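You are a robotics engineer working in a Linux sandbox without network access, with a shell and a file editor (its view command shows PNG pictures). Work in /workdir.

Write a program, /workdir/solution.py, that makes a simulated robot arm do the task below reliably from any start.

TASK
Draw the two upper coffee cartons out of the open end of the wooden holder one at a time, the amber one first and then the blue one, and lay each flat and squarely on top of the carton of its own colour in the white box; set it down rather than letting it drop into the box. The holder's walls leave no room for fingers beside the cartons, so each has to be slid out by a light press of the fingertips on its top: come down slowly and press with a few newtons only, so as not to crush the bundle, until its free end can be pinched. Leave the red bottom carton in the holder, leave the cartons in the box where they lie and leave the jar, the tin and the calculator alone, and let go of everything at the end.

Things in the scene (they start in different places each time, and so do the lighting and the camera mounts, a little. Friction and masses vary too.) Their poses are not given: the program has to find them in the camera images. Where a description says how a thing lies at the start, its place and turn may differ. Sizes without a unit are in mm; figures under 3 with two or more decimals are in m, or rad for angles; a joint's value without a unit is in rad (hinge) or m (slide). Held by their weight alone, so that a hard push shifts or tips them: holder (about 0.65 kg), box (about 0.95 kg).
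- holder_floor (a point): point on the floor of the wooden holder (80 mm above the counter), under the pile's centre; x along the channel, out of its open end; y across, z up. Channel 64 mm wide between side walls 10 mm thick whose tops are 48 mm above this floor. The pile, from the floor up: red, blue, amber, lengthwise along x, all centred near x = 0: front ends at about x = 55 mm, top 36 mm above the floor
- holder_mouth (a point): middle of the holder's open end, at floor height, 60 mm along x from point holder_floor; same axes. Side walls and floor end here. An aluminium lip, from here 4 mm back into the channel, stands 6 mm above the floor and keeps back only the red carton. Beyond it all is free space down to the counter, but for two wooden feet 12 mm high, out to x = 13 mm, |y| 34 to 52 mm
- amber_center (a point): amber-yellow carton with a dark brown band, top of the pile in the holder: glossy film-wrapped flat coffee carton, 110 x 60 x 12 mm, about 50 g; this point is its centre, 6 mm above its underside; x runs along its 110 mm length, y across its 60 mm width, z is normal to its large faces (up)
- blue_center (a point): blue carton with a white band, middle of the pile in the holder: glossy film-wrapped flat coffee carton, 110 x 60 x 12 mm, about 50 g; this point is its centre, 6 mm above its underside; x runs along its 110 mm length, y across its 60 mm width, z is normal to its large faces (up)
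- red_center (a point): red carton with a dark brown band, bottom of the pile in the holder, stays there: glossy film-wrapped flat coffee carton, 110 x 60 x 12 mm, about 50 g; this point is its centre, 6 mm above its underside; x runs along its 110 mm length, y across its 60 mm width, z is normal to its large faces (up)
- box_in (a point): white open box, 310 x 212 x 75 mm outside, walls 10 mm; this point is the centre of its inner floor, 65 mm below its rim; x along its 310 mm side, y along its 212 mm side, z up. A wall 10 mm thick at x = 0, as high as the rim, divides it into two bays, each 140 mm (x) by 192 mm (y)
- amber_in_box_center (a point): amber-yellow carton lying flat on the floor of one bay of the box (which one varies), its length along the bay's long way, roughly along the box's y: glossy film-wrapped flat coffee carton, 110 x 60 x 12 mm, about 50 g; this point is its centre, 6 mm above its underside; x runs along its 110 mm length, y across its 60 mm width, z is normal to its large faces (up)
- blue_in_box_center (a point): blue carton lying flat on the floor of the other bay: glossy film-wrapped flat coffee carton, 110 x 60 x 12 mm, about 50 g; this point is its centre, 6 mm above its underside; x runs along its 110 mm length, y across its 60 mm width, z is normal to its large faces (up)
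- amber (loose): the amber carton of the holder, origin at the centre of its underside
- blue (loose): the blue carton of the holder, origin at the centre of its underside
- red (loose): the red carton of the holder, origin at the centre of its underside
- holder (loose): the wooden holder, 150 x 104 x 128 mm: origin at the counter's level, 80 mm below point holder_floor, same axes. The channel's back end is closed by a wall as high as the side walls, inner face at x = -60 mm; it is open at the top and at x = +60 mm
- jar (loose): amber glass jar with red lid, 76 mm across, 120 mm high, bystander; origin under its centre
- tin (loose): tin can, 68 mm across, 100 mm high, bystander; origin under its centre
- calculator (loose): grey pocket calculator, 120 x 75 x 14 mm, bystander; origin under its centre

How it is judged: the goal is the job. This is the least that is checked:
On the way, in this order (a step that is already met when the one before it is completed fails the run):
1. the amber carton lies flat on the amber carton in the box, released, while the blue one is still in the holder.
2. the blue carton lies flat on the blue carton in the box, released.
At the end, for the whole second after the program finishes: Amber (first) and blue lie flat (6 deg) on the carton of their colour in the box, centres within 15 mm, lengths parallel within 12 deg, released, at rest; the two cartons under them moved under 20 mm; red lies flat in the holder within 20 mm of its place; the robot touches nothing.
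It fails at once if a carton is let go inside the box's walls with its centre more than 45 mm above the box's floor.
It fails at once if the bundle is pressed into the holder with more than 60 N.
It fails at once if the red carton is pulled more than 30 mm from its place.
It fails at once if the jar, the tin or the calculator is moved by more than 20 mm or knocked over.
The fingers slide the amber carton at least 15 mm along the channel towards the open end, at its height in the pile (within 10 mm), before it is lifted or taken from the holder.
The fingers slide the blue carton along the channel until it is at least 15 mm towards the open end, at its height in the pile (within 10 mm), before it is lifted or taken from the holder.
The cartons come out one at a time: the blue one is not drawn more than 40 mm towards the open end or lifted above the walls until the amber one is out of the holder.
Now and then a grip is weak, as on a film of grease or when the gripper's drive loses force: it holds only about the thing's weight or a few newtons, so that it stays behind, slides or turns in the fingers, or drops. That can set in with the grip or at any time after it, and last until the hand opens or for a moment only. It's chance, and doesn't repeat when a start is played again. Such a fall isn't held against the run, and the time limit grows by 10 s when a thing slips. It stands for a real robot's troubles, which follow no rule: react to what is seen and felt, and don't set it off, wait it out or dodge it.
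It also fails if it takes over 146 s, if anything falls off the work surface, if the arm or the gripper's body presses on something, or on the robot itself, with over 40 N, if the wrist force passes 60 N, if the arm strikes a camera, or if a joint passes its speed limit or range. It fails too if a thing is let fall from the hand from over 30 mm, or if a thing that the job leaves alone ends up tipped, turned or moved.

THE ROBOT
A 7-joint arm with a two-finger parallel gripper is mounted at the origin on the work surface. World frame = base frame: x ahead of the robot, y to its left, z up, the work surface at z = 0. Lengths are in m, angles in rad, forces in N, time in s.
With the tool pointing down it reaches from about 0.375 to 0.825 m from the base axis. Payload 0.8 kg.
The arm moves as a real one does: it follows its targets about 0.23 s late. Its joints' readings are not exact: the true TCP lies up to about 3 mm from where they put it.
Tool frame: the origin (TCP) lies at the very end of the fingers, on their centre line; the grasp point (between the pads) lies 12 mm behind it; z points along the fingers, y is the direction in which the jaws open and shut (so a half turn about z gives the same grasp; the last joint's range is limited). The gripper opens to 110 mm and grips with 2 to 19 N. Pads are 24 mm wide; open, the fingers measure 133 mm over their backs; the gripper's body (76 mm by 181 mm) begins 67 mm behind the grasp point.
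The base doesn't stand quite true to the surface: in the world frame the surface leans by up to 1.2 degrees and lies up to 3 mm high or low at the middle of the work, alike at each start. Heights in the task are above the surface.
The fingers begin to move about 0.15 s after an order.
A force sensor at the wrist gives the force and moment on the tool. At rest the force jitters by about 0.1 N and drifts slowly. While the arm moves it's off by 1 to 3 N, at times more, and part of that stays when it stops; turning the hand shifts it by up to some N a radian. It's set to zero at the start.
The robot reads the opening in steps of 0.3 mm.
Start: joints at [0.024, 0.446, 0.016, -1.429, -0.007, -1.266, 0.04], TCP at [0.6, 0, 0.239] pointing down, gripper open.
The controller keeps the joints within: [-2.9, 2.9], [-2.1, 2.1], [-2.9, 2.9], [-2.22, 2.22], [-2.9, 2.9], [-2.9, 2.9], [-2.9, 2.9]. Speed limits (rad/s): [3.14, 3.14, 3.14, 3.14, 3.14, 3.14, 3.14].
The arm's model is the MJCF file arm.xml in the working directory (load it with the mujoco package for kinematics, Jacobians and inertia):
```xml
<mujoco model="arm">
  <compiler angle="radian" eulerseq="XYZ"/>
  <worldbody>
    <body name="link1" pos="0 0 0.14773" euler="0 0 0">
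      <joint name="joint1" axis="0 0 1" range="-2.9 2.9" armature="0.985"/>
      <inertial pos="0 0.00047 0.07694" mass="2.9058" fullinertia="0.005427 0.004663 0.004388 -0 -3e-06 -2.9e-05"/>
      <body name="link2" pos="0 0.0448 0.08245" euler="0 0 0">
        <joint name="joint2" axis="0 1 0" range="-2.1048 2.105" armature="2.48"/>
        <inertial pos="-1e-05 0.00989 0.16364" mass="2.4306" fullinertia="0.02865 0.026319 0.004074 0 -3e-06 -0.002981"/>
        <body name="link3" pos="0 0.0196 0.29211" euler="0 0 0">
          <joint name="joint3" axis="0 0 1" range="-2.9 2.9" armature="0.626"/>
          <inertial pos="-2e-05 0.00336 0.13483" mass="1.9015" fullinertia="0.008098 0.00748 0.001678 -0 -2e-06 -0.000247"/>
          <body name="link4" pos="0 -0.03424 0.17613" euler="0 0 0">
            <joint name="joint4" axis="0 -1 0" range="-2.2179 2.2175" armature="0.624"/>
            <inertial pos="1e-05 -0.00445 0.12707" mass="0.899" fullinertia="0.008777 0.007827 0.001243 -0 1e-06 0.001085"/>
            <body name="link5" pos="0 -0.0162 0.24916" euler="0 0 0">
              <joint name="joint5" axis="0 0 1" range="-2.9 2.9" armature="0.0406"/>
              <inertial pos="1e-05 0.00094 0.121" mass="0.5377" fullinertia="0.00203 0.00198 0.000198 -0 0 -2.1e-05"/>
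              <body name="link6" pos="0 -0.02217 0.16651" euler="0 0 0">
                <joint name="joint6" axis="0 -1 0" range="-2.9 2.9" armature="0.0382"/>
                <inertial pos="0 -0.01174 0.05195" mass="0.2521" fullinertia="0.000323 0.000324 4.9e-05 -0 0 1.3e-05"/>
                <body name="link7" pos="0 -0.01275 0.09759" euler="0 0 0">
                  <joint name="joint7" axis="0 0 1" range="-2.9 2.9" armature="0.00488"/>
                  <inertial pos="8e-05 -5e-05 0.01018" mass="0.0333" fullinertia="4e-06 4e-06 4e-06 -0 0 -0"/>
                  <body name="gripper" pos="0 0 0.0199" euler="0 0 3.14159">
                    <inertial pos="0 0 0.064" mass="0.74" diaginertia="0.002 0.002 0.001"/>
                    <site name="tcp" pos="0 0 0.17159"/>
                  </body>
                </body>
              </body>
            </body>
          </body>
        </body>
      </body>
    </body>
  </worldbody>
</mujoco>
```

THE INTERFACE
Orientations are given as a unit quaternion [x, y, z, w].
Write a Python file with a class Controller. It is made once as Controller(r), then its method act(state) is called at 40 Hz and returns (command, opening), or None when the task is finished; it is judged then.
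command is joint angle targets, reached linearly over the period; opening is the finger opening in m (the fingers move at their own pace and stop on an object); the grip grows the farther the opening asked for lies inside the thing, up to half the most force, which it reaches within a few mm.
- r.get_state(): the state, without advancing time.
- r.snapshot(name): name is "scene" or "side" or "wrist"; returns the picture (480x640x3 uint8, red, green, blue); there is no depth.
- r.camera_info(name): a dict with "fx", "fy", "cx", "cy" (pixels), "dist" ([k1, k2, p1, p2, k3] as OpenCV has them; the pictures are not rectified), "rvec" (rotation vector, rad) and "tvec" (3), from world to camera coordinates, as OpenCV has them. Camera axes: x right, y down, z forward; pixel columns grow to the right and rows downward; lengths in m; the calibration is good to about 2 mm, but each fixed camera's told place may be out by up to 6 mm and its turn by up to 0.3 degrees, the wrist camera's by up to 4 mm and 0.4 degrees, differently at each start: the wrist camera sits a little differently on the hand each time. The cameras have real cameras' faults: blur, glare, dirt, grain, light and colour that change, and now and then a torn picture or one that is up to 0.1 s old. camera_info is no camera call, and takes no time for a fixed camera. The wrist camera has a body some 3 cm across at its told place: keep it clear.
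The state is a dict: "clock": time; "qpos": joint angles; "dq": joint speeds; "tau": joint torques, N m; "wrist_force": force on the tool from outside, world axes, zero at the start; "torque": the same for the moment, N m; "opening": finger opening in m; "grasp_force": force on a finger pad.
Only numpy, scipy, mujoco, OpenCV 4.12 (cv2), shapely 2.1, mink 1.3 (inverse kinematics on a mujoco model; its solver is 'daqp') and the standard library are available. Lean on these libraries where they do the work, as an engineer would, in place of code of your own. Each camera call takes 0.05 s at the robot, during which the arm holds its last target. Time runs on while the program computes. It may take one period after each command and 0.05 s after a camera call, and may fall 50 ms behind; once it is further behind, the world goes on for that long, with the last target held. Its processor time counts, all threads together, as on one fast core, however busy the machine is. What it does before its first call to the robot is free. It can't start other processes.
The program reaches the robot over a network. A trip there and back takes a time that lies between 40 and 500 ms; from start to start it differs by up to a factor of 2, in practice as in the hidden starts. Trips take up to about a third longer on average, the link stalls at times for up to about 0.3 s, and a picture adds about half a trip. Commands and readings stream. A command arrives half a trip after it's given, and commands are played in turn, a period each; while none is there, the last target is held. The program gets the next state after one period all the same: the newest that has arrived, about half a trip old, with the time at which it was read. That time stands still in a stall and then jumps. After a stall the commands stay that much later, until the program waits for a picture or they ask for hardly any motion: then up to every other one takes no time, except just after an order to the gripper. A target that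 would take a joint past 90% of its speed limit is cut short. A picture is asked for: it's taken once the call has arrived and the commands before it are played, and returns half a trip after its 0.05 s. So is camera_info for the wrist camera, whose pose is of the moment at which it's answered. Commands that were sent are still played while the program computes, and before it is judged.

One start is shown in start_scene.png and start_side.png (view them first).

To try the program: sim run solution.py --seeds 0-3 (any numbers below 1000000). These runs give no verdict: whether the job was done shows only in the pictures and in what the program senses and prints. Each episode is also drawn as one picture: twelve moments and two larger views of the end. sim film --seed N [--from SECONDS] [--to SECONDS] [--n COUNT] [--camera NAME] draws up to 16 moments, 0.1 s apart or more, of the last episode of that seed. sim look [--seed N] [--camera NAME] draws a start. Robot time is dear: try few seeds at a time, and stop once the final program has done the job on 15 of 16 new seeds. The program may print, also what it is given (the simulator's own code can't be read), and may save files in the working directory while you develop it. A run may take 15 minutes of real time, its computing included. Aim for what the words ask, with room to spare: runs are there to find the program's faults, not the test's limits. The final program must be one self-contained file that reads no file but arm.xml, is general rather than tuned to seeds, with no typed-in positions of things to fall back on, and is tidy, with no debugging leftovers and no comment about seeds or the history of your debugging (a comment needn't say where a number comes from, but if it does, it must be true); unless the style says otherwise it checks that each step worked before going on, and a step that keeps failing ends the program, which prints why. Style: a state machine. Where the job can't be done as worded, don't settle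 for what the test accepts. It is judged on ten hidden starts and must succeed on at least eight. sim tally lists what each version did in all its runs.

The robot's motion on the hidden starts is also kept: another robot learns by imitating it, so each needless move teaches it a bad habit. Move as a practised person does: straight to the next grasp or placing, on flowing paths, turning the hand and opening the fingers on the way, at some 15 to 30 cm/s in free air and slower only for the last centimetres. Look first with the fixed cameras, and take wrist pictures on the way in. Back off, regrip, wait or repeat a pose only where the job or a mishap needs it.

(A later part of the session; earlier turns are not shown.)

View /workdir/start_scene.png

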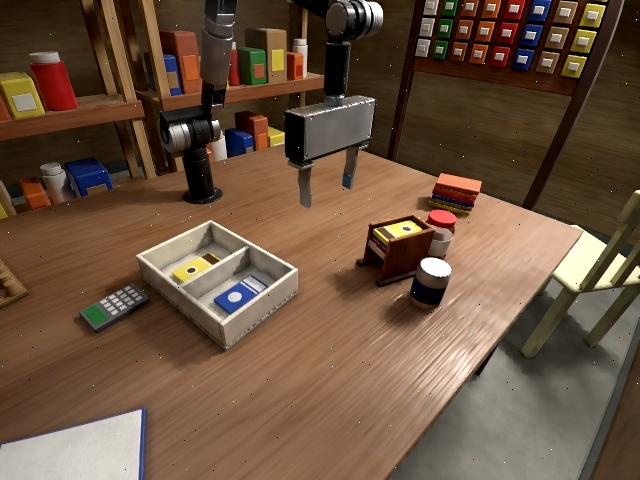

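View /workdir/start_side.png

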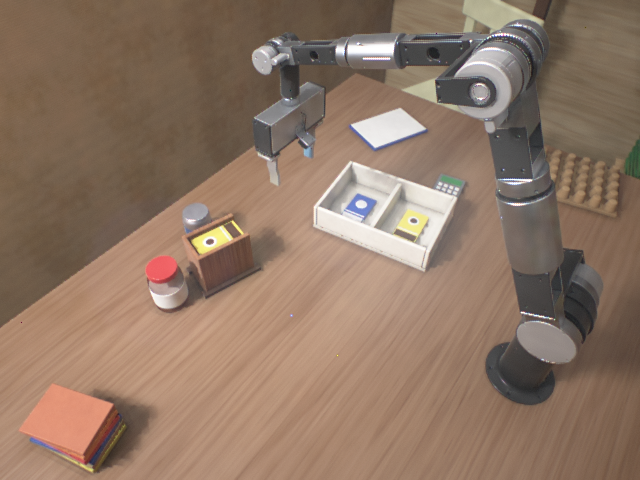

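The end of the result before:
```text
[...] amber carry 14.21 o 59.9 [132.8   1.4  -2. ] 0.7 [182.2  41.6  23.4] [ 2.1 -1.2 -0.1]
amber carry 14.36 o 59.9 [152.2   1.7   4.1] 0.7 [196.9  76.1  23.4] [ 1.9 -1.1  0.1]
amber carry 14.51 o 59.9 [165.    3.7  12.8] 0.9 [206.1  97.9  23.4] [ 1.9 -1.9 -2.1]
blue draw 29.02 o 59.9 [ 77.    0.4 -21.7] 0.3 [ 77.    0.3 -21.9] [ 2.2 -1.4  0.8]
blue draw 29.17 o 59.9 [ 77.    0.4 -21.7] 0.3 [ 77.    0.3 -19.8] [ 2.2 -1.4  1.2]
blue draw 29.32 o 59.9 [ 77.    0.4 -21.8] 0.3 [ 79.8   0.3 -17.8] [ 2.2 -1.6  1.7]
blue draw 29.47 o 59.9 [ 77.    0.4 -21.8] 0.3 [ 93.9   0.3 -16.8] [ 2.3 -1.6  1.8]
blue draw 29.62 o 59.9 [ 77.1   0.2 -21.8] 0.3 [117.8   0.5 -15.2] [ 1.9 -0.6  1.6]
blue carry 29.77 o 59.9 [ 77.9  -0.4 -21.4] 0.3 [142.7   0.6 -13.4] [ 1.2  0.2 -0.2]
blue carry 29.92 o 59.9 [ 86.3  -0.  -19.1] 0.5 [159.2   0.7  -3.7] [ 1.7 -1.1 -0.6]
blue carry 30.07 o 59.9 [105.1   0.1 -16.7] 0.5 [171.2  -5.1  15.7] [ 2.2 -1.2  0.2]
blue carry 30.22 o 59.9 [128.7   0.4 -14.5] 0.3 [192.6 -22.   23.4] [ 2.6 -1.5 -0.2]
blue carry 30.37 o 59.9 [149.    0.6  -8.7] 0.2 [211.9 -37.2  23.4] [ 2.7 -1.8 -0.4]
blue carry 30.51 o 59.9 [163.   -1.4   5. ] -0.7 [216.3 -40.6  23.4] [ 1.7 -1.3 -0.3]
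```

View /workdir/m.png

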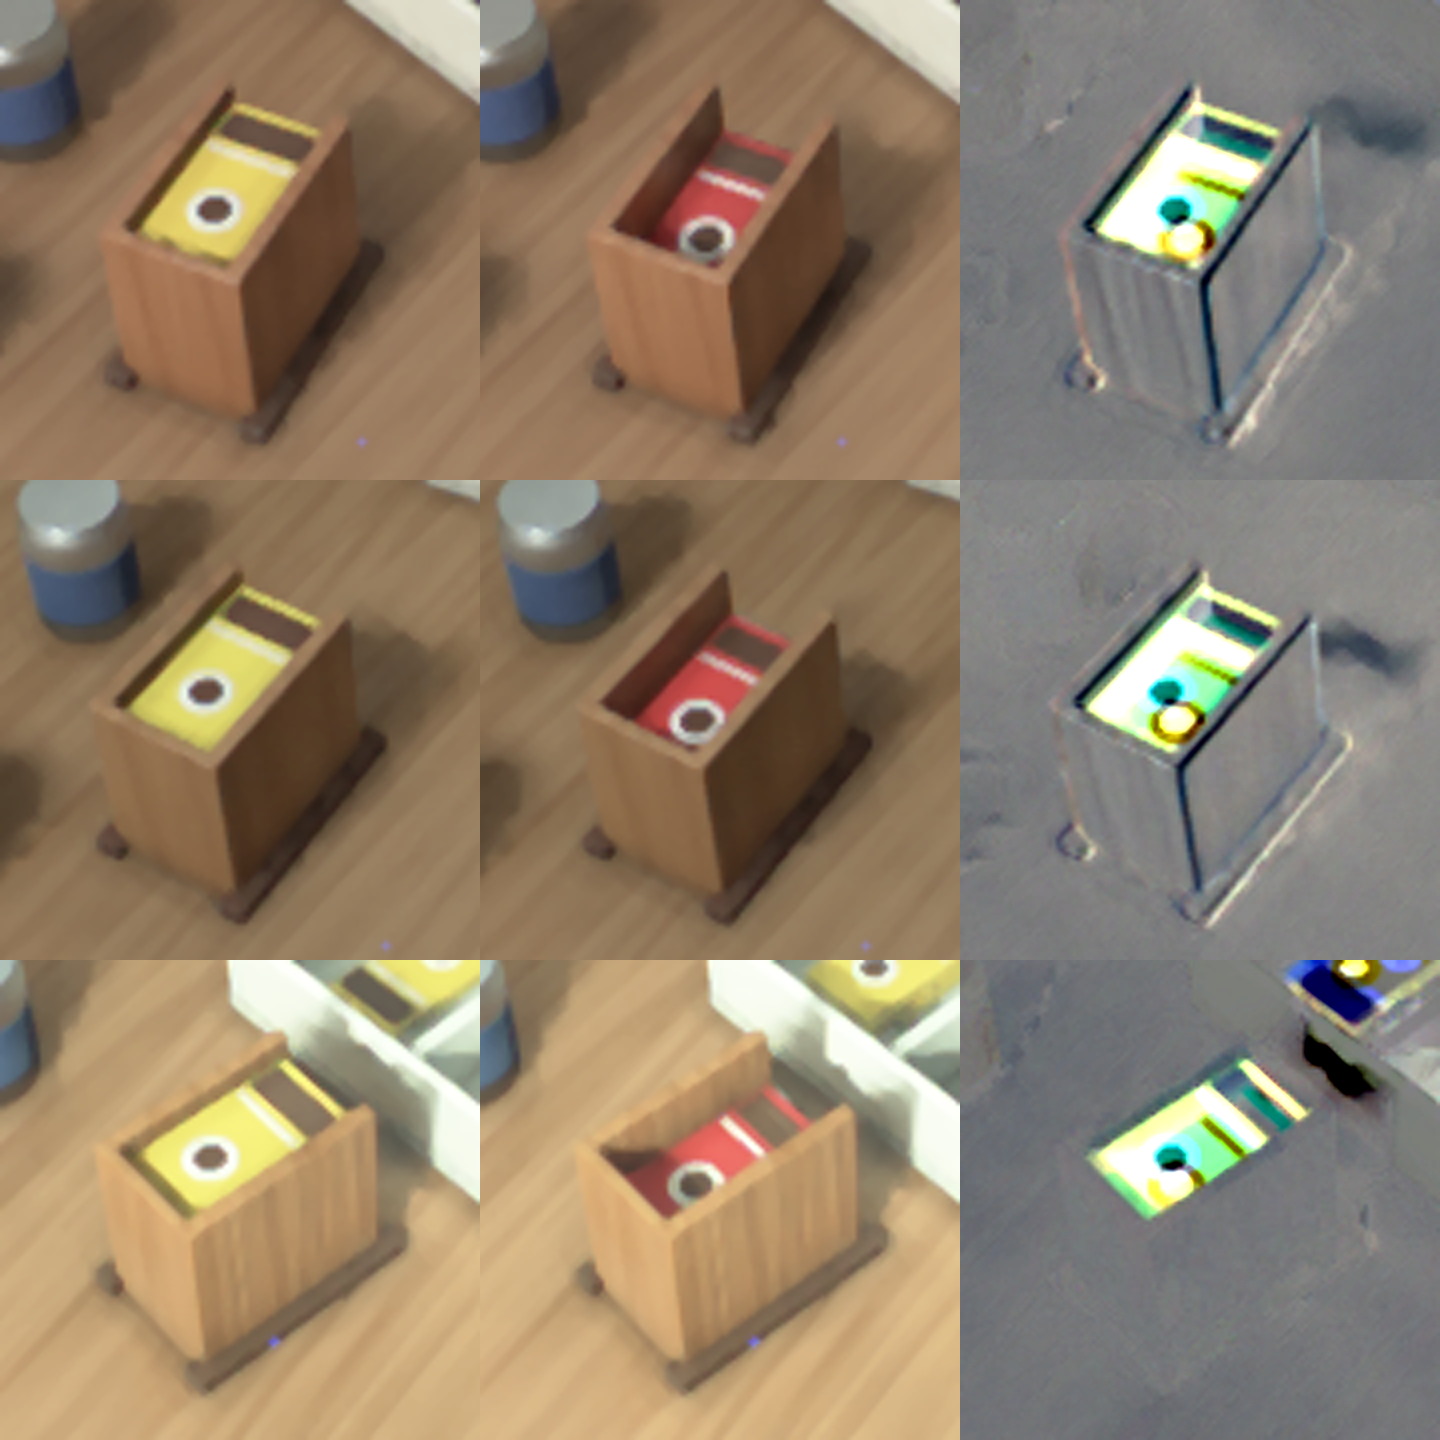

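```bash
cd /workdir && wc -l solution.py && sed -n 1,420p solution.py
```

```bash
cd /workdir && sed -n 420,900p solution.py
```

```text
1070 solution.py
"""Slide the two upper coffee cartons out of their holder and stack each on its twin in the box.

Poses are 4x4 matrices in the world frame. A carton's frame sits at the centre of its top face,
x towards its band, z up. The hand's frame sits at the fingertips, x towards the wrist camera,
y along the jaws, z up the fingers.
"""
from collections import Counter
from functools import cache
from itertools import product

import cv2
import mink
import mujoco
import numpy as np
from scipy.optimize import differential_evolution, least_squares
from scipy.spatial.transform import Rotation

cv2.setNumThreads(1)

PERIOD = 0.025
ARM_LAG = 0.23
WRIST_TO_TIP = 0.29
MOST_HAND_TURN = 2.7
TOOL_IN_HAND = np.diag([1.0, -1.0, -1.0, 1.0])

# Cartons and their print: band and stripe on both faces, the disc on top only.
# TINT mixes red, green and blue into a measure of a carton's colour.
LENGTH, WIDTH, THICK = 0.110, 0.060, 0.012
BAND, STRIPE, PRINT_HALF_WIDTH = (0.0263, 0.0483), (0.0171, 0.0214), 0.0282
DISC_X, DISC_RADIUS = -0.0205, 0.0150
TINT = {"amber": (-1.0, 2.0, -1.0), "blue": (-1.0, 0.0, 1.0)}
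LEAST_TINT = {"amber": 0.12, "blue": 0.20}

# Holder and box. Blocks are (x, y, z) ranges in the thing's own frame, on the counter.
PILE_TOP, WALL_TOP, MOUTH_X = 0.116, 0.128, 0.060
DEPTH_IN_PILE = {"amber": 0.0, "blue": THICK}
BOX_FLOOR, BOX_RIM = 0.010, 0.075
HOLDER_BLOCKS = [((-0.070, 0.060), y, (0, WALL_TOP)) for y in ((-0.042, -0.032), (0.032, 0.042))] + [
    ((-0.070, 0.060), (-0.042, 0.042), (0, 0.092)), ((-0.077, 0.073), (-0.052, 0.052), (0, 0.012))]
BOX_OUTLINE = ((-0.155, 0.155), (-0.106, 0.106), (0, BOX_RIM))
BOX_WALLS = [((x - 0.005, x + 0.005), (-0.106, 0.106), (0, BOX_RIM)) for x in (-0.150, 0.0, 0.150)] + [
    ((-0.155, 0.155), (y - 0.005, y + 0.005), (0, BOX_RIM)) for y in (-0.101, 0.101)]
CARTON_BLOCK = ((-LENGTH / 2, LENGTH / 2), (-WIDTH / 2, WIDTH / 2), (-THICK, 0))
BYSTANDER_BLOCK = ((-0.048, 0.048), (-0.048, 0.048), (0, 0.122))

# Handling. Places along the channel are measured from the pile's centre.
PRESS_X, SLID_X, PINCH_X = -0.025, 0.040, 0.077
LEAST_SLID_X, LAST_BORNE_X = 0.031, 0.048
PRESS_DEPTH, PINCH_DEPTH = 0.0005, 0.010
WIDE, GRIP, SHUT = 0.090, 0.050, 0.0
FIRM_FORCE = 6.5
CARRY_HEIGHT, SEARCH_HEIGHT = 0.140, 0.160
TRIES = 5


class Failure(Exception):
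    """The job cannot be carried on."""


# ---------------------------------------------------------------- geometry

def frame(position=(0, 0, 0), yaw=0.0, pitch=0.0, roll=0.0):
    pose = shift(*position)
    pose[:3, :3] = Rotation.from_euler("ZYX", [yaw, pitch, roll]).as_matrix()
    return pose


def shift(x=0.0, y=0.0, z=0.0):
    pose = np.eye(4)
    pose[:3, 3] = x, y, z
    return pose


def twist(step):
    """Pose from a translation and a rotation vector."""
    pose = shift(*step[:3])
    pose[:3, :3] = cv2.Rodrigues(np.array(step[3:], float))[0]
    return pose


def apply(pose, points):
    return np.asarray(points) @ pose[:3, :3].T + pose[:3, 3]


def between(a, b):
    """Pose b in the frame of pose a."""
    return np.linalg.inv(a) @ b


def heading(pose):
    return np.arctan2(pose[1, 0], pose[0, 0])


def wrap(angle, period=2 * np.pi):
    return (angle + period / 2) % period - period / 2


def at_height(pose, z):
    return shift(z=z - pose[2, 3]) @ pose


def corners(block):
    return np.array([(x, y, z) for x in block[0] for y in block[1] for z in block[2]], float)


def pitched_about(point, angle):
    return frame(point, pitch=angle) @ shift(*-np.asarray(point))


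def distance(points, pose, block):
    """Signed distance from the nearest of the points to a block."""
    low, high = np.transpose(block)
    local = apply(np.linalg.inv(pose), points)
    beyond = np.maximum(low - local, local - high)
    return np.min(np.linalg.norm(beyond.clip(0), axis=1) + beyond.max(axis=1).clip(max=0))


def finger_blocks(opening):
    """Tips and shanks of the fingers, in the hand's frame."""
    half = opening / 2
    return [((-0.012, 0.012), sorted((side * half, side * (half + thickness))), heights)
            for side in (-1, 1) for thickness, heights in ((0.009, (0, 0.025)), (0.012, (0.025, 0.080)))]


CORNERS = corners(CARTON_BLOCK)
MIDDLE = shift(z=-THICK / 2)
SYMMETRIES = [MIDDLE @ frame(yaw=yaw, roll=roll) @ np.linalg.inv(MIDDLE) for roll in (0, np.pi) for yaw in (0, np.pi)]
TURNED_OVER = SYMMETRIES[2]
PIVOT = np.array([0, 0, 0.005])
WORKSPACE, WORKSPACE_HALF_SIZE = shift(0.58), (0.38, 0.54)


# ---------------------------------------------------------------- vision

class View:
    """An undistorted picture with the pose of its camera and the point sets known to block its sight."""

    def __init__(self, picture, info, pose, blind=()):
        self.blind = blind
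        self.K = np.array([[info["fx"], 0, info["cx"]], [0, info["fy"], info["cy"]], [0, 0, 1]])
        self.rgb = cv2.undistort(cv2.medianBlur(picture, 3), self.K, np.asarray(info["dist"]))
        self.eye = pose[:3, 3]
        self.matrix = self.K @ np.linalg.inv(pose)[:3]
        self.tint = {colour: cv2.GaussianBlur(self.rgb @ np.float32(mix), (0, 0), 0.7)
                     for colour, mix in TINT.items()}

    def project(self, points):
        rays = apply(self.matrix, points)
        return rays[..., :2] / rays[..., 2:]

    def cover(self, image, points, value):
        """Paints over the convex hull of points, if these lie in front of the camera."""
        if apply(self.matrix, points)[:, 2].min() > 0.01:
            cv2.fillConvexPoly(image, cv2.convexHull(np.int32(self.project(points).round())), value)

    def evidence(self, colour):
        """From 1 where a carton's colour shows to -1 where it does not; 0 where the view is blocked."""
        strength = self.tint[colour] / (self.rgb.max(axis=2) + np.float32(20)) / LEAST_TINT[colour]
        evidence = np.clip(1.5 * (strength - 1), -1, 1)
        if colour == "amber":
            evidence[self.rgb[..., 0] < 0.8 * self.rgb[..., 1]] = -1
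        for points in self.blind:
            self.cover(evidence, points, 0)
        return evidence

    def rectify(self, image, plane, half_size, cell):
        """The image as seen squarely on the xy plane of a pose, centred on its origin."""
        nx, ny = (round(half / cell) for half in half_size)
        grid = np.array([[cell, 0, -nx * cell], [0, cell, -ny * cell], [0, 0, 0], [0, 0, 1]])
        return cv2.warpPerspective(image, self.matrix @ plane @ grid, (2 * nx + 1, 2 * ny + 1),
                                   flags=cv2.INTER_LINEAR | cv2.WARP_INVERSE_MAP)


def camera_pose(info):
    return np.linalg.inv(twist(np.r_[info["tvec"], info["rvec"]]))


def carton_template(half_size, cell, yaw=0.0):
    """Share of each cell that shows a carton's own colour."""
    nx, ny = (round(half / cell) for half in half_size)
    u, v = np.meshgrid(*(np.arange(-3 * n - 1, 3 * n + 2) * cell / 3 for n in (nx, ny)))
    x, y = u * np.cos(yaw) + v * np.sin(yaw), v * np.cos(yaw) - u * np.sin(yaw)
    body = (abs(x) < LENGTH / 2) & (abs(y) < WIDTH / 2) & (np.hypot(x - DISC_X, y) > DISC_RADIUS)
    for start, end in (BAND, STRIPE):
        body &= ~((x > start) & (x < end) & (abs(y) < PRINT_HALF_WIDTH))
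    return cv2.resize(body.astype(np.float32), (2 * nx + 1, 2 * ny + 1), interpolation=cv2.INTER_AREA)


def correlate(image, template):
    """Normalised correlation in which faint patterns score low."""
    template = template - template.mean()
    h, w = template.shape
    variance = cv2.blur(image * image, (w, h)) - cv2.blur(image, (w, h)) ** 2
    variance = variance[h // 2:-(h // 2), w // 2:-(w // 2)]
    scale = np.linalg.norm(template) * np.sqrt((variance + 6.0 ** 2) * template.size)
    return cv2.matchTemplate(image, template, cv2.TM_CCORR) / scale


def peak(scores, cell):
    """Best score of a map and its offset from the map's centre."""
    _, score, _, where = cv2.minMaxLoc(scores)
    return score, shift(*(np.array(where) - np.array(scores.shape[::-1]) // 2) * cell)


def search_table(views, colour, height, known=()):
    """Score and pose of the best level carton at a height within reach, known cartons left out."""
    cell, plane = 0.004, at_height(WORKSPACE, height)
    maps = []
    for view in views:
        tint = view.tint[colour].copy()
        for pose in known:
            view.cover(tint, apply(pose, CORNERS), 0)
        maps.append(view.rectify(tint, plane, WORKSPACE_HALF_SIZE, cell))
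    found = []
    for yaw in np.radians(np.arange(0, 360, 10)):
        template = carton_template((0.064, 0.064), cell, yaw)
        scores = [cv2.dilate(correlate(m, template).clip(0), np.ones((5, 5), np.uint8)) for m in maps]
        score, offset = peak(cv2.blur(np.mean(scores, axis=0), (3, 3)), cell)
        found.append((score, plane @ offset @ frame(yaw=yaw)))
    return max(found, key=lambda item: item[0])


def search_patch(views, images, heights, least_width):
    """Place within reach, at one of the heights, where the images show the brightest patch together."""
    cell, found = 0.005, []
    size = round(least_width / cell)
    for height in heights:
        plane = at_height(WORKSPACE, height)
        maps = [view.rectify(image, plane, WORKSPACE_HALF_SIZE, cell) for view, image in zip(views, images)]
        total = sum(cv2.morphologyEx(m, cv2.MORPH_OPEN, np.ones((size, size), np.uint8)) for m in maps)
        score, offset = peak(cv2.GaussianBlur(total, (0, 0), 0.025 / cell), cell)
        found.append((score, plane @ offset))
    return max(found, key=lambda item: item[0])[1]


def box_around(twins):
    """Rough pose of the box, from the cartons in its two bays."""
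    a, b = (twin[:3, 3] for twin in twins.values())
    return frame((a + b) / 2 - (0, 0, BOX_FLOOR + THICK), np.arctan2(a[1] - b[1], a[0] - b[0]))


def search_bystanders(views, box):
    """Places of the jar, by its red lid, and of the tin, by its blue label."""
    reds, blues = [], []
    for view in views:
        red, green, blue = cv2.split(np.float32(view.rgb))
        reds.append((np.minimum(red - green, red - 4 * green + 3 * blue) - 30).clip(0, 60))
        blues.append(((blue - red) / (blue + 20) + 0.05).clip(0, 0.2) * (green < 0.7 * np.percentile(green, 95)))
        view.cover(blues[-1], apply(box, corners(BOX_OUTLINE) * 1.1), 0)
    return [at_height(search_patch(views, images, [height], 0.035), 0) for images, height in ((reds, 0.115), (blues, 0.040))]


def search_near(view, colour, guesses, reach):
    """Score and pose of the best carton within reach of one of the guesses, in its plane."""
    cell, half = 0.0015, np.array([0.060, 0.036])
    template = carton_template(half, cell)
    found = []
    for guess in guesses:
        score, offset = peak(correlate(view.rectify(view.tint[colour], guess, half + reach, cell), template), cell)
        found.append((score, guess @ offset))
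    return max(found, key=lambda item: item[0])


def edge(start, end, count):
    """Rows of point and direction along an edge that has the colour on its right, seen from above."""
    start, end = np.array(start, float), np.array(end, float)
    points = start + np.linspace(0.06, 0.94, count)[:, None] * (end - start)
    return np.hstack([points, np.tile((end - start) / np.linalg.norm(end - start), (count, 1))])


def print_edges():
    w = PRINT_HALF_WIDTH
    rows = []
    for start, end in (BAND, STRIPE):
        rows += [edge((start, w, 0), (start, -w, 0), 12), edge((end, -w, 0), (end, w, 0), 12)]
    angle = np.linspace(0, 2 * np.pi, 32, endpoint=False)
    cos, sin, zero = np.cos(angle), np.sin(angle), np.zeros_like(angle)
    rows.append(np.c_[DISC_X + DISC_RADIUS * cos, DISC_RADIUS * sin, zero, -sin, cos, zero])
    return np.vstack(rows)


def pad_edges(opening):
    """The finger pads' outlines as the wrist camera sees them, in the hand's frame."""
    rows = []
    for side in (-1, 1):
        face, back = side * (opening / 2), side * (opening / 2 + 0.006)
        lines = [((0.0071, back, 0.0023), (0.0071, back, 0.0226)), ((0.0071, back, 0.0226), (-0.0103, back, 0.0226)),
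                 ((-0.0103, face, 0.0226), (-0.0103, face, 0.0023)), ((-0.0103, face, 0.0023), (0.0071, face, 0.0023))]
        rows += [edge(*line[::-side], 8) for line in lines]
    return np.vstack(rows)


PRINT_EDGES = print_edges()


def edge_slopes(view, image, pose, edges, reach):
    """Projected edge points, their normals, and the image's rise at half-pixel steps along these."""
    points = view.project(apply(pose, edges[:, :3]))
    along = view.project(apply(pose, edges[:, :3] + 1e-3 * edges[:, 3:])) - points
    normals = along[:, ::-1] * (-1, 1) / np.linalg.norm(along, axis=1, keepdims=True)
    steps = np.arange(-reach - 1, reach + 1.25, 0.5)
    grid = np.float32(points[:, None] + steps[:, None] * normals[:, None])
    profiles = cv2.remap(image, grid, None, cv2.INTER_LINEAR, borderMode=cv2.BORDER_REPLICATE)
    return points, normals, profiles[:, 2:] - profiles[:, :-2]


def find_edges(view, image, pose, edges, reach):
    """Edge points that show within reach pixels: model rows, pixels, normals and offsets."""
    points, normals, slopes = edge_slopes(view, image, pose, edges, reach)
    best = np.argmax(slopes[:, 1:-1], axis=1) + 1
    before, top, after = (slopes[np.arange(len(best)), best + k] for k in (-1, 0, 1))
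    fine = np.clip((before - after) / np.minimum(before - 2 * top + after, -1e-6), -1, 1)
    offsets = 0.5 * (best - 1) - reach + 0.25 * fine
    seen = (top >= np.maximum(before, after)) & (top > max(2.5, 0.2 * np.percentile(top, 80)))
    return edges[seen], (points + offsets[:, None] * normals)[seen], normals[seen], offsets[seen]


def fit_edges(view, image, pose, edges, slack):
    """Share of the edges that fit, and the refined pose; slack is the doubt in each of its six axes."""
    step = np.zeros(6)
    for reach in (4, 3, 2):
        rows, pixels, normals, _ = find_edges(view, image, pose @ twist(step * slack), edges, reach)

        def misfit(trial):
            error = view.project(apply(pose @ twist(trial * slack), rows[:, :3])) - pixels
            return np.r_[np.sum(error * normals, axis=1), np.tile(0.5 * trial, 4)]

        step = least_squares(misfit, step, loss="soft_l1", f_scale=0.5, max_nfev=8).x
    pose = pose @ twist(step * slack)
    offsets = find_edges(view, image, pose, edges, 3)[3]
    return np.sum(abs(offsets) < 1.2) / len(edges), pose


def locate(view, colour, guess, reach=0.018, height_doubt=0.005, least_share=0.4):
    """Pose of a level carton near a guess, or None."""
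    guesses = [guess @ frame(yaw=yaw) for yaw in np.radians(np.arange(-15, 16, 3))]
    score, pose = search_near(view, colour, guesses, reach)
    slack = np.array([0.005, 0.005, height_doubt, 1e-4, 1e-4, 0.1])
    share, pose = fit_edges(view, view.tint[colour], pose, PRINT_EDGES, slack)
    return pose if score > 0.5 and share > least_share else None


def mount_error(view, opening):
    """Shift that corrects the wrist camera's told place, from where it sees the finger pads."""
    edges, image = pad_edges(opening), view.tint["blue"]
    span = np.arange(-0.007, 0.0075, 0.001)
    rough = max((shift(x, y) for x in span for y in span),
                key=lambda pose: edge_slopes(view, image, pose, edges, 0)[2].clip(-6, 6).sum())
    share, pose = fit_edges(view, image, rough, edges, np.array([0.003] * 3 + [1e-5] * 3))
    return np.linalg.inv(pose) if share > 0.5 else None


def fit_box(view, guess, doubt):
    """Pose of the box from its pale outline on the wood; the guess if too little of that shows."""
    points, image = corners(BOX_OUTLINE), view.tint["blue"]
    if apply(view.matrix @ guess, points)[:, 2].min() < 0.01:
        return guess
    hull = points[cv2.convexHull(np.float32(view.project(apply(guess, points))), returnPoints=False).ravel()]
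    edges = np.vstack([edge(a, b, 2 + int(np.linalg.norm(b - a) / 0.01)) for a, b in zip(hull, np.roll(hull, -1, 0))])
    edges = edges[np.all(abs(view.project(apply(guess, edges[:, :3])) - (320, 230)) < (310, 220), axis=1)]
    if len(edges) < 15:
        return guess
    soft = cv2.GaussianBlur(image, (0, 0), 2.5)

    def moved(step):
        return guess @ twist(doubt * np.array([step[0], step[1], 0, 0, 0, 8 * step[2]]))

    def cost(step):
        return 0.2 * step @ step - edge_slopes(view, soft, moved(step), edges, 0)[2].clip(-4, 4).mean()

    rough = moved(differential_evolution(cost, [(-1, 1)] * 3, popsize=12, maxiter=15, seed=0, polish=False).x)
    share, pose = fit_edges(view, image, rough, edges, np.array([0.004, 0.004, 1e-5, 1e-5, 1e-5, 0.03]))
    return pose if share > 0.3 else guess


class Silhouettes:
    """Finds a carton in any attitude by how well its outline and print explain its colour in several views."""

    FACES = CORNERS[[[0, 1, 3, 2], [4, 6, 7, 5], [0, 4, 5, 1], [2, 3, 7, 6], [0, 2, 6, 4], [1, 5, 7, 3]]]
    MARKS = np.array([[(a, -PRINT_HALF_WIDTH, 0), (b, -PRINT_HALF_WIDTH, 0), (b, PRINT_HALF_WIDTH, 0),
                       (a, PRINT_HALF_WIDTH, 0)] for a, b in (BAND, STRIPE)]
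                     + [np.array([(-1, -1, 0), (1, -1, 0), (1, 1, 0), (-1, 1, 0)]) * 0.88 * DISC_RADIUS + (DISC_X, 0, 0)])

    def __init__(self, views, colour, twin, tin):
        self.views, self.unexplained, self.integrals = views, [], []
        for view in views:
            evidence = view.evidence(colour)
            known, ceiling = np.zeros_like(evidence), np.ones_like(evidence)
            view.cover(known, apply(twin, CORNERS), 1)
            for mark in self.MARKS:
                view.cover(known, apply(twin, mark), 0)
            if colour == "blue":
                view.cover(ceiling, apply(tin, corners(BYSTANDER_BLOCK)), 0)
            evidence = np.minimum(evidence, ceiling)
            self.unexplained.append(evidence * (1 - known))
            self.integrals.append([np.float32(cv2.integral(image)) for image in (self.unexplained[-1], evidence)])

    @staticmethod
    def sum_inside(view, integral, poses, quads, samples):
        """Image sum within each quad of each pose, by Green's theorem; 0 for quads that face away."""
        rays = np.einsum("nij,qkj->nqki", view.matrix @ poses, np.insert(quads, 3, 1, axis=-1), optimize=True)
        start = np.float32(rays[..., :2] / rays[..., 2:].clip(0.01))
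        side = np.roll(start, -1, axis=2) - start
        along = np.float32((np.arange(samples)[:, None, None] + [[0.5, 0], [0.5, 1]]) / samples)
        stairs = start[..., None, None, :] + along * side[..., None, None, :] + np.float32(0.5)
        sums = cv2.remap(integral, stairs.reshape(len(poses), -1, 2), None, cv2.INTER_LINEAR,
                         borderMode=cv2.BORDER_REPLICATE).reshape(stairs.shape[:-1])
        facing = np.sum((start[..., 0] + side[..., 0] / 2) * side[..., 1], axis=-1) < 0
        return np.sum(sums[..., 0] - sums[..., 1], axis=(2, 3)) * facing

    def scores(self, poses):
        """Pixels explained by each pose, for each of the carton's four symmetries."""
        marks = np.vstack([apply(symmetry, self.MARKS) for symmetry in SYMMETRIES])
        total = 0
        for view, (unexplained, evidence) in zip(self.views, self.integrals):
            total = total + self.sum_inside(view, unexplained, poses, self.FACES, 6).sum(axis=1, keepdims=True)
            printed = self.sum_inside(view, evidence, poses, marks, 2).reshape(len(poses), 4, -1)
            total = total - printed.sum(axis=2) - np.roll(printed[..., :2].sum(axis=2), 2, axis=1)
        return total
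```

```text

    def fit(self, origin, bounds):
        """Best pose within bounds on the middle's place and on yaw, pitch and roll, in the frame of origin."""
        def poses_at(values):
            poses = np.tile(np.eye(4), (values.shape[1], 1, 1))
            poses[:, :3, 3] = values[:3].T
            poses[:, :3, :3] = Rotation.from_euler("ZYX", values[3:].T).as_matrix()
            return origin @ poses @ np.linalg.inv(MIDDLE)

        best = differential_evolution(lambda values: -self.scores(poses_at(values)).max(axis=1), bounds,
                                      strategy="randtobest1bin", popsize=25, maxiter=120, recombination=0.9,
                                      tol=0.002, seed=0, polish=False, vectorized=True, updating="deferred")
        poses = poses_at(best.x[:, None])
        return -best.fun, poses[0] @ SYMMETRIES[np.argmax(self.scores(poses))]

    def search(self, hint=None):
        """Pixels explained by, and pose of, the carton that is loose somewhere within reach."""
        place = search_patch(self.views, [image.clip(0) for image in self.unexplained], (0.015, 0.05, 0.08, 0.11), 0.015)
        around = [(-0.06, 0.06), (-0.06, 0.06), (0.003, PILE_TOP + 0.01), (-1.8, 1.8)]
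        found = [self.fit(at_height(place, 0), around + [(-tilt, tilt)] * 2) for tilt in (0.35, 1.6)]
        if hint is not None:
            found.append(self.fit(hint @ MIDDLE, [(-0.02, 0.02)] * 3 + [(-0.4, 0.4)] * 3))
        return max(found, key=lambda item: item[0])


def sharpen(view, colour, pose):
    """The pose refined on the print's edges, if these show."""
    slack = np.array([0.004, 0.004, 0.004, 0.06, 0.06, 0.06])
    share, refined = fit_edges(view, view.tint[colour], pose, PRINT_EDGES, slack)
    return refined if share > 0.65 else pose


# ---------------------------------------------------------------- planning

@cache
def hand_points(opening):
    """Points on the fingers, the gripper's body and the wrist camera, in the hand's frame."""
    blocks = finger_blocks(opening) + [((-0.038, 0.038), (-0.091, 0.091), (0.079, 0.079)),
                                       ((0.062, 0.102), (-0.024, 0.016), (0.130, 0.130))]
    axes = [[np.linspace(a, b, 1 + int(np.ceil((b - a) / 0.0125))) for a, b in block] for block in blocks]
    return np.vstack([corners(block) for block in axes])


def within_turn(hand):
    return abs(heading(hand) - np.arctan2(hand[1, 3], hand[0, 3])) < MOST_HAND_TURN


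def levelled(held):
    """A carton's swing in the fingers, and its pose in the hand once it has been laid level."""
    held = held if held[2, 2] > -0.25 else held @ TURNED_OVER
    swing = np.arctan2(held[0, 2], held[2, 2])
    level = pitched_about(PIVOT, -swing) @ held
    return swing, frame((level[0, 3], 0, level[2, 3]), np.pi * (level[0, 0] < 0))


def way_down(held):
    """The hand's offsets on the way to its place. A swung carton lands on its low end and hinges about that."""
    swing, level = levelled(held)
    if abs(swing) < 0.1:
        return [np.eye(4)]
    hinge = level[:3, 3] + (np.sign(swing) * LENGTH / 2, 0, -THICK)
    first = min(abs(swing) + 0.2, np.pi / 2)
    offsets = []
    for angle in np.sign(swing) * np.linspace(first, 0, 2 + int(first / 0.3)):
        inset = 0.014 * np.clip(angle / 0.5, -1, 1)
        offsets.append(shift(*apply(pitched_about(hinge, angle), PIVOT) - PIVOT - (inset, 0, 0)))
    return offsets


def plan_placing(held, twin, box, yaw_now):
    """Hand pose, opening for letting go and clearance to the box, for laying a held carton on its twin.

    The carton goes on whichever way round is nearer and dead centre, unless a wall is in the fingers' way.
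    """
    level, offsets = levelled(held)[1], way_down(held)
    plans = []
    for opening in (0.072, 0.066):
        points = np.vstack([apply(level, CORNERS)] + [apply(offset, hand_points(opening)) for offset in offsets])
        for symmetry, aside in product(SYMMETRIES[:2], (0, -0.003, 0.003, -0.006, 0.006)):
            hand = twin @ symmetry @ shift(0, aside, THICK) @ np.linalg.inv(level)
            if within_turn(hand):
                clearance = min(distance(apply(hand, points), box, wall) for wall in BOX_WALLS)
                merit = 2 * min(clearance, 0.003) - abs(aside) - 0.0012 * abs(heading(hand) - yaw_now) + 0.1 * opening
                plans.append((merit, at_height(hand, max(hand[2, 3], twin[2, 3])), opening, clearance))
    return max(plans, key=lambda plan: plan[0])[1:]


def plan_grasp(carton, obstacles, grounds, yaw_now):
    """Hand pose, opening and clearance of the best pinch across a carton's width, or None."""
    middle = carton @ MIDDLE
    plans = []
    for jaws in (middle[:3, 1], -middle[:3, 1]):
        yaw, roll = np.arctan2(-jaws[0], jaws[1]), np.arcsin(jaws[2])
        roll = roll if abs(roll) > 0.1 else 0.0
        if abs(roll) > 0.7 or not within_turn(frame(middle[:3, 3], yaw)):
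            continue
        for pitch in (0.0, -0.25, 0.25, -0.5, 0.5):
            attitude = frame(yaw=yaw, roll=roll) @ frame(pitch=pitch)
            slope = attitude[:3, 2] @ middle[:3, 0]
            ideal = 0.0 if abs(slope) < 0.4 else 0.045 * np.sign(slope)
            for along in np.arange(-0.045, 0.046, 0.015):
                hand = shift(*apply(middle, (along, 0, 0))) @ attitude @ shift(z=THICK / 2 - PINCH_DEPTH)
                for opening in (0.080, 0.068):
                    points = apply(hand, hand_points(opening))
                    if min(distance(points, *ground) for ground in grounds) < -0.001:
                        continue
                    way_in = np.vstack([points + height * hand[:3, 2] for height in (0, 0.04, 0.08)])
                    clearance = min(distance(way_in, *obstacle) for obstacle in obstacles)
                    merit = (min(clearance, 0.012) - 0.12 * abs(along - ideal) - 0.004 * abs(pitch)
                             - 0.006 * abs(slope) - 0.002 * abs(yaw - yaw_now) + 0.2 * opening)
                    if clearance > 0.001:
                        plans.append((merit, hand, opening, clearance))
    return max(plans, key=lambda plan: plan[0])[1:] if plans else None


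# ---------------------------------------------------------------- motion

class Arm:
    """Turns overlapping minimum-jerk strokes of the hand into joint targets."""

    def __init__(self):
        model = mujoco.MjModel.from_xml_path("arm.xml")
        self.commanded, self.measured = mink.Configuration(model), mink.Configuration(model)
        self.reach = mink.FrameTask("tcp", "site", position_cost=1.0, orientation_cost=0.5)
        self.posture = mink.PostureTask(model, cost=[0, 0, 0.02, 0, 0.02, 0, 0])
        self.limits = [mink.ConfigurationLimit(model),
                       mink.VelocityLimit(model, {model.joint(i).name: 1.35 for i in range(model.njnt)})]
        self.strokes = []
        self.goal = np.zeros(6)
        self.opening = 0.110

    def start(self, joints):
        self.commanded.update(joints)
        self.posture.set_target(joints)
        self.goal = self.coordinates(self.hand(joints))

    def hand(self, joints):
        self.measured.update(joints)
        return self.measured.get_transform_frame_to_world("tcp", "site").as_matrix() @ TOOL_IN_HAND

    def coordinates(self, pose):
        """Position, yaw, pitch and roll."""
        return np.r_[pose[:3, 3], Rotation.from_matrix(pose[:3, :3]).as_euler("ZYX")]

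    def goal_pose(self):
        return frame(self.goal[:3], *self.goal[3:])

    def move(self, pose, speed=0.25):
        """Adds a stroke from the end of the last one to a pose."""
        step = self.coordinates(pose) - self.goal
        duration = max(0.35 + np.linalg.norm(step[:3]) / speed, np.linalg.norm(step[3:]) / 1.1)
        self.strokes.append({"step": step, "rate": PERIOD / duration, "done": 0.0})
        self.goal = self.goal + step

    def progress(self):
        return self.strokes[-1]["done"] if self.strokes else 1.0

    def target(self):
        target = self.goal.copy()
        for stroke in self.strokes:
            u = stroke["done"]
            target -= stroke["step"] * (1 - u ** 3 * (10 - 15 * u + 6 * u * u))
        return target

    def brake(self):
        """Slows the strokes down to a halt and drops what is left of them."""
        for _ in range(8):
            for stroke in self.strokes:
                stroke["rate"] *= 0.7
            yield
        self.goal, self.strokes = self.target(), []

    def command(self):
        for stroke in self.strokes:
            stroke["done"] = min(1.0, stroke["done"] + stroke["rate"])
        if all(stroke["done"] == 1.0 for stroke in self.strokes):
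            self.strokes = []
        target = self.target()
        self.reach.set_target(mink.SE3.from_matrix(frame(target[:3], *target[3:]) @ TOOL_IN_HAND))
        for _ in range(2):
            speeds = mink.solve_ik(self.commanded, [self.reach, self.posture], PERIOD, "daqp",
                                   damping=1e-6, limits=self.limits)
            self.commanded.integrate_inplace(speeds, PERIOD)
        return self.commanded.q.copy(), self.opening


# ---------------------------------------------------------------- the job

class Controller:
    """State machine. A state is a generator that yields once a period and returns the next state.

    survey, then for each carton:  approach, press, slide, inspect, pinch, draw, carry, aim, set_down, release
    after a weak grip:             check_grip, put_back, regrip
    after a fall or a bad stack:   find_loose, nudge, pick_up
    """

    def __init__(self, robot):
        self.arm = Arm()
        self.robot = robot
        self.state = robot.get_state()
        self.arm.start(self.state["qpos"])
        self.colour = "amber"
        self.visits = Counter()
        self.previous = None
        self.wrist_info = self.mount = self.delay = None
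        self.pile = None            # where the top carton lay at the start
        self.twins = {}             # the cartons that lay in the box at the start
        self.aimed_at = set()       # twins seen from close by
        self.box = None
        self.jar = self.tin = None
        self.carton = None          # the carton being worked on, as last seen
        self.held = None            # the same in the hand's frame, while it is pinched
        self.touch = None           # the hand's pose when the fingertips last landed
        self.letting_go = None      # the opening that frees the carton on its twin
        self.least_force = FIRM_FORCE
        self.machine = self.run()

    def act(self, state):
        self.state = state
        try:
            next(self.machine)
        except StopIteration:
            return None
        return self.arm.command()

    def run(self):
        step = self.survey
        try:
            while step:
                self.visits[self.colour, step.__name__] += 1
                if self.visits[self.colour, step.__name__] > TRIES:
                    raise Failure(f"step '{step.__name__}' keeps failing")
                self.previous, step = step, (yield from step())
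            print("Both cartons are stacked in the box.")
        except Failure as reason:
            print(f"Stopped at the {self.colour} carton: {reason}.")
            yield from self.arm.brake()

    # ------------------------------------------------------------ sensing

    def hand(self):
        return self.arm.hand(self.state["qpos"])

    def fixed_views(self):
        infos = {name: self.robot.camera_info(name) for name in ("scene", "side")}
        return [View(self.robot.snapshot(name), info, camera_pose(info)) for name, info in infos.items()]

    def wrist_view(self):
        picture = self.robot.snapshot("wrist")
        self.state = self.robot.get_state()
        hand = self.hand()
        blind = [apply(hand, corners(block)) for block in finger_blocks(self.state["opening"])]
        return View(picture, self.wrist_info, hand @ self.mount, blind)

    def look(self, find=lambda view: view):
        """Lets the arm settle and returns what find makes of a wrist picture; a bad one is retaken."""
        yield from self.play()
        yield from self.wait(0.35)
        result = find(self.wrist_view())
        return find(self.wrist_view()) if result is None else result

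    def silhouettes(self, views):
        return Silhouettes(views, self.colour, self.twins[self.colour], self.tin)

    def gripping(self):
        return abs(self.state["opening"] - WIDTH) < 0.004

    def gripping_firmly(self):
        return self.gripping() and self.state["grasp_force"] > FIRM_FORCE

    def grip_changed(self):
        return not self.gripping() or self.state["grasp_force"] < self.least_force

    def measure_held(self, view):
        """Updates how the carton sits in the fingers, where it can slide and swing about the jaws' axis."""
        hand = self.hand()
        slack = np.array([0.003, 0.0005, 0.002, 0.002, 0.06, 0.002])
        share, pose = fit_edges(view, view.tint[self.colour], hand @ self.held, PRINT_EDGES, slack)
        if share < 0.7:
            bounds = [(-0.06, 0.06), (0, 0), (-0.06, 0.03), (0, 0), (-1.7, 1.7), (0, 0)]
            _, rough = self.silhouettes([view]).fit(hand, bounds)
            share, pose = fit_edges(view, view.tint[self.colour], rough, PRINT_EDGES, slack)
            pose = pose if share > 0.5 else rough
        self.held, self.carton = between(hand, pose), pose
        self.least_force = FIRM_FORCE if self.gripping_firmly() else 0.0

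    def sight_box(self, view):
        floor = min(twin[2, 3] for twin in self.twins.values()) - THICK
        self.box = fit_box(view, at_height(self.box, floor - BOX_FLOOR), 0.014)

    def channel_place(self):
        """How far the carton has come along the channel; infinite once it has left the holder."""
        x, y, z = between(self.pile, self.carton)[:3, 3]
        inside = -0.015 < x < MOUTH_X + LENGTH / 2 + 0.008 and abs(y) < 0.012
        return x if inside and abs(z + DEPTH_IN_PILE[self.colour]) < 0.025 else np.inf

    def stacked(self):
        offset = between(self.twins[self.colour], self.carton @ MIDDLE)
        return (np.hypot(*offset[:2, 3]) < 0.010 and abs(offset[2, 3] - THICK / 2) < 0.007
                and abs(wrap(heading(offset), np.pi)) < 0.12 and abs(offset[2, 2]) > 0.99)

    # ------------------------------------------------------------ moving

    def wait(self, seconds, until=lambda: False):
        for _ in range(round(seconds / PERIOD)):
            if until():
                return True
            yield
        return until()

    def play(self, share=1.0, unless=lambda: False):
        """Runs until the newest stroke has used this share of its time; False if it was broken off."""
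        while self.arm.progress() < share:
            if unless():
                yield from self.arm.brake()
                return False
            yield
        return True

    def go(self, pose, share=1.0, speed=0.25, unless=lambda: False):
        self.arm.move(pose, speed)
        return (yield from self.play(share, unless))

    def rise(self, height, share, unless=lambda: False):
        if self.arm.goal[2] > height - 0.003:
            return True
        return (yield from self.go(at_height(self.arm.goal_pose(), height), share, unless=unless))

    def creep_down(self, touching, overrun, lowest, drift=(0, 0)):
        """Sinks so slowly that the target is only overrun past the touch when that is reported."""
        clock = None
        while not touching():
            if self.arm.goal[2] < lowest:
                return False
            if self.state["clock"] != clock:
                self.arm.goal[:3] += np.r_[drift, -1] * overrun / self.delay * PERIOD
            clock = self.state["clock"]
            yield
        return True

    def land_fingertips(self, spot, way, gap):
        """Rests the shut fingertips lightly on a spot, to drag it a given way; False if nothing is there.

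        The landing slants in or out from the base as the drag will: a joint that reversed
        in contact would add its friction to the press.
        """
        outward = spot[:2, 3] / np.linalg.norm(spot[:2, 3])
        drift = 1.2 * outward * np.sign(outward @ way[:2])
        yield from self.go(shift(*-drift * 0.010, 0.010) @ spot, share=0.55, speed=0.1)
        yield from self.go(shift(*-drift * gap, gap) @ spot, share=0.8, speed=0.04)
        if not (yield from self.creep_down(lambda: self.state["grasp_force"] > 0.2, 0.0009, spot[2, 3] - 0.008, drift)):
            return False
        touch = self.hand()[:3, 3]
        if self.arm.goal[2] > touch[2] - PRESS_DEPTH:
            yield from self.go(at_height(self.arm.goal_pose(), touch[2] - PRESS_DEPTH), share=0.6)
        self.touch = frame(touch, heading(spot))
        return True

    def drag(self, way):
        """Drags the fingertips along; the hand leans a little if the wrist would not keep moving in or out."""
        outward = np.r_[self.touch[:2, 3], 0] / np.linalg.norm(self.touch[:2, 3])
        lean = np.sign(outward @ way) * max(0.0, 0.010 - abs(outward @ way)) / WRIST_TO_TIP
        turn = twist(np.r_[self.touch[:3, 3] + (*way[:2], -PRESS_DEPTH), lean * np.cross((0, 0, 1), outward)])
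        yield from self.go(turn @ frame(yaw=heading(self.touch)), speed=0.05)

    def close_fingers(self):
        yield from self.wait(0.1)
        self.arm.opening, self.least_force = GRIP, FIRM_FORCE
        return (yield from self.wait(self.delay + 0.7, until=self.gripping_firmly))

    def placing(self):
        return plan_placing(self.held, self.twins[self.colour], self.box, self.arm.goal[3])

    def blocked(self):
        """A test for whether the hand has since run into something."""
        rest = self.state["wrist_force"]
        return lambda: np.linalg.norm(self.state["wrist_force"] - rest) > 9.0

    # ------------------------------------------------------------ states of the job

    def survey(self):
        """Finds everything with the fixed cameras and calibrates the wrist camera on the finger pads."""
        yield
        views = self.fixed_views()
        found = {colour: search_table(views, colour, BOX_FLOOR + THICK) for colour in TINT}
        self.twins = {colour: pose for colour, (_, pose) in found.items()}
        pile_score, self.pile = search_table(views, "amber", PILE_TOP, known=[self.twins["amber"]])
        if min(pile_score, *(score for score, _ in found.values())) < 0.35:
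            return self.survey
        self.carton = self.pile
        self.box = box_around(self.twins)
        for view in views:
            self.box = fit_box(view, self.box, 0.030)
        self.jar, self.tin = search_bystanders(views, self.box)

        picture = self.robot.snapshot("wrist")
        asked = self.robot.get_state()["clock"]
        self.wrist_info = self.robot.camera_info("wrist")
        self.state = self.robot.get_state()
        self.delay = np.clip(self.state["clock"] - asked, 0.15, 0.7) + ARM_LAG
        told = between(self.hand(), camera_pose(self.wrist_info))
        error = mount_error(View(picture, self.wrist_info, told), self.state["opening"])
        if error is None:
            return self.survey
        self.mount = error @ told
        view = View(picture, self.wrist_info, self.hand() @ self.mount)
        for colour, guess in self.twins.items():
            pose = locate(view, colour, guess, least_share=0.75)
            self.twins[colour] = guess if pose is None else pose
        self.sight_box(view)
        return self.approach

    def approach(self):
        """Brings the shut fingers over the rear of the carton and looks at it."""
        height = self.pile[2, 3] + 0.045
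        yield from self.rise(height, share=0.2 if self.arm.goal[2] > BOX_RIM + 0.028 else 0.6)
        self.arm.opening = SHUT
        self.arm.move(at_height(self.carton @ shift(PRESS_X), height))
        first = self.visits["amber", "press"] == 0
        found = yield from self.look(lambda view: locate(view, self.colour, self.carton, 0.025, 0.005 if first else 1e-4))
        if found is None:
            raise Failure("it is not to be seen in the holder")
        self.carton = found
        if first:
            self.pile = found
        return self.press

    def slide_way(self):
        return self.carton[:3, 0] * (SLID_X + 0.001 - self.channel_place())

    def press(self):
        """Comes down until the fingertips rest on the carton, which also gives its exact height."""
        gap = 0.0022 if self.touch is None else 0.0014
        if not (yield from self.land_fingertips(self.carton @ shift(PRESS_X), self.slide_way(), gap)):
            return self.approach
        self.carton = at_height(self.carton, self.touch[2, 3])
        self.pile = at_height(self.pile, self.touch[2, 3] + DEPTH_IN_PILE[self.colour])
        return self.slide

    def slide(self):
        """Drags the carton until its end stands out of the mouth."""
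        way = self.slide_way()
        yield from self.drag(way)
        self.carton = shift(*way * 0.6) @ self.carton
        return self.inspect

    def inspect(self):
        """Opens the fingers over the mouth and checks that enough of the carton stands out."""
        height = self.pile[2, 3] + WALL_TOP - PILE_TOP + 0.012
        yield from self.rise(height, share=0.5)
        self.arm.opening = WIDE
        self.arm.move(at_height(self.pile @ shift(PINCH_X), height))
        guess = self.pile @ shift(self.channel_place(), 0, -DEPTH_IN_PILE[self.colour])
        found = yield from self.look(lambda view: locate(view, self.colour, guess, 0.030, 1e-4))
        if found is None:
            return self.find_loose
        self.carton = found
        return self.pinch if self.channel_place() > LEAST_SLID_X else self.approach

    def pinch(self):
        """Takes the free end between the pads."""
        self.held = shift(self.channel_place() - PINCH_X, 0, PINCH_DEPTH)
        yield from self.go(self.carton @ np.linalg.inv(self.held), speed=0.12)
        return self.draw if (yield from self.close_fingers()) else self.regrip

    def draw(self):
        """Eases the carton off the pile and draws it out of the mouth."""
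        least_height = self.pile[2, 3] - DEPTH_IN_PILE[self.colour] - PINCH_DEPTH + 0.004
        eased = at_height(self.arm.goal_pose(), max(self.arm.goal[2], least_height))
        out = eased @ shift(MOUTH_X + LENGTH / 2 + 0.012 - self.channel_place(), 0, 0.006)
        for pose, share in ((eased, 0.5), (out, 0.6)):
            if not (yield from self.go(pose, share, speed=0.15, unless=self.grip_changed)):
                return self.check_grip
        return self.carry

    def carry(self):
        """Takes the carton over the box and stops short of its twin, so that the twin stays in view."""
        points = apply(self.held, CORNERS)
        height = max(CARRY_HEIGHT, BOX_RIM + 0.020 - points[:, 2].min())
        eye = self.mount[:3, 3]
        sight_depth = height + eye[2] - self.twins[self.colour][2, 3]
```

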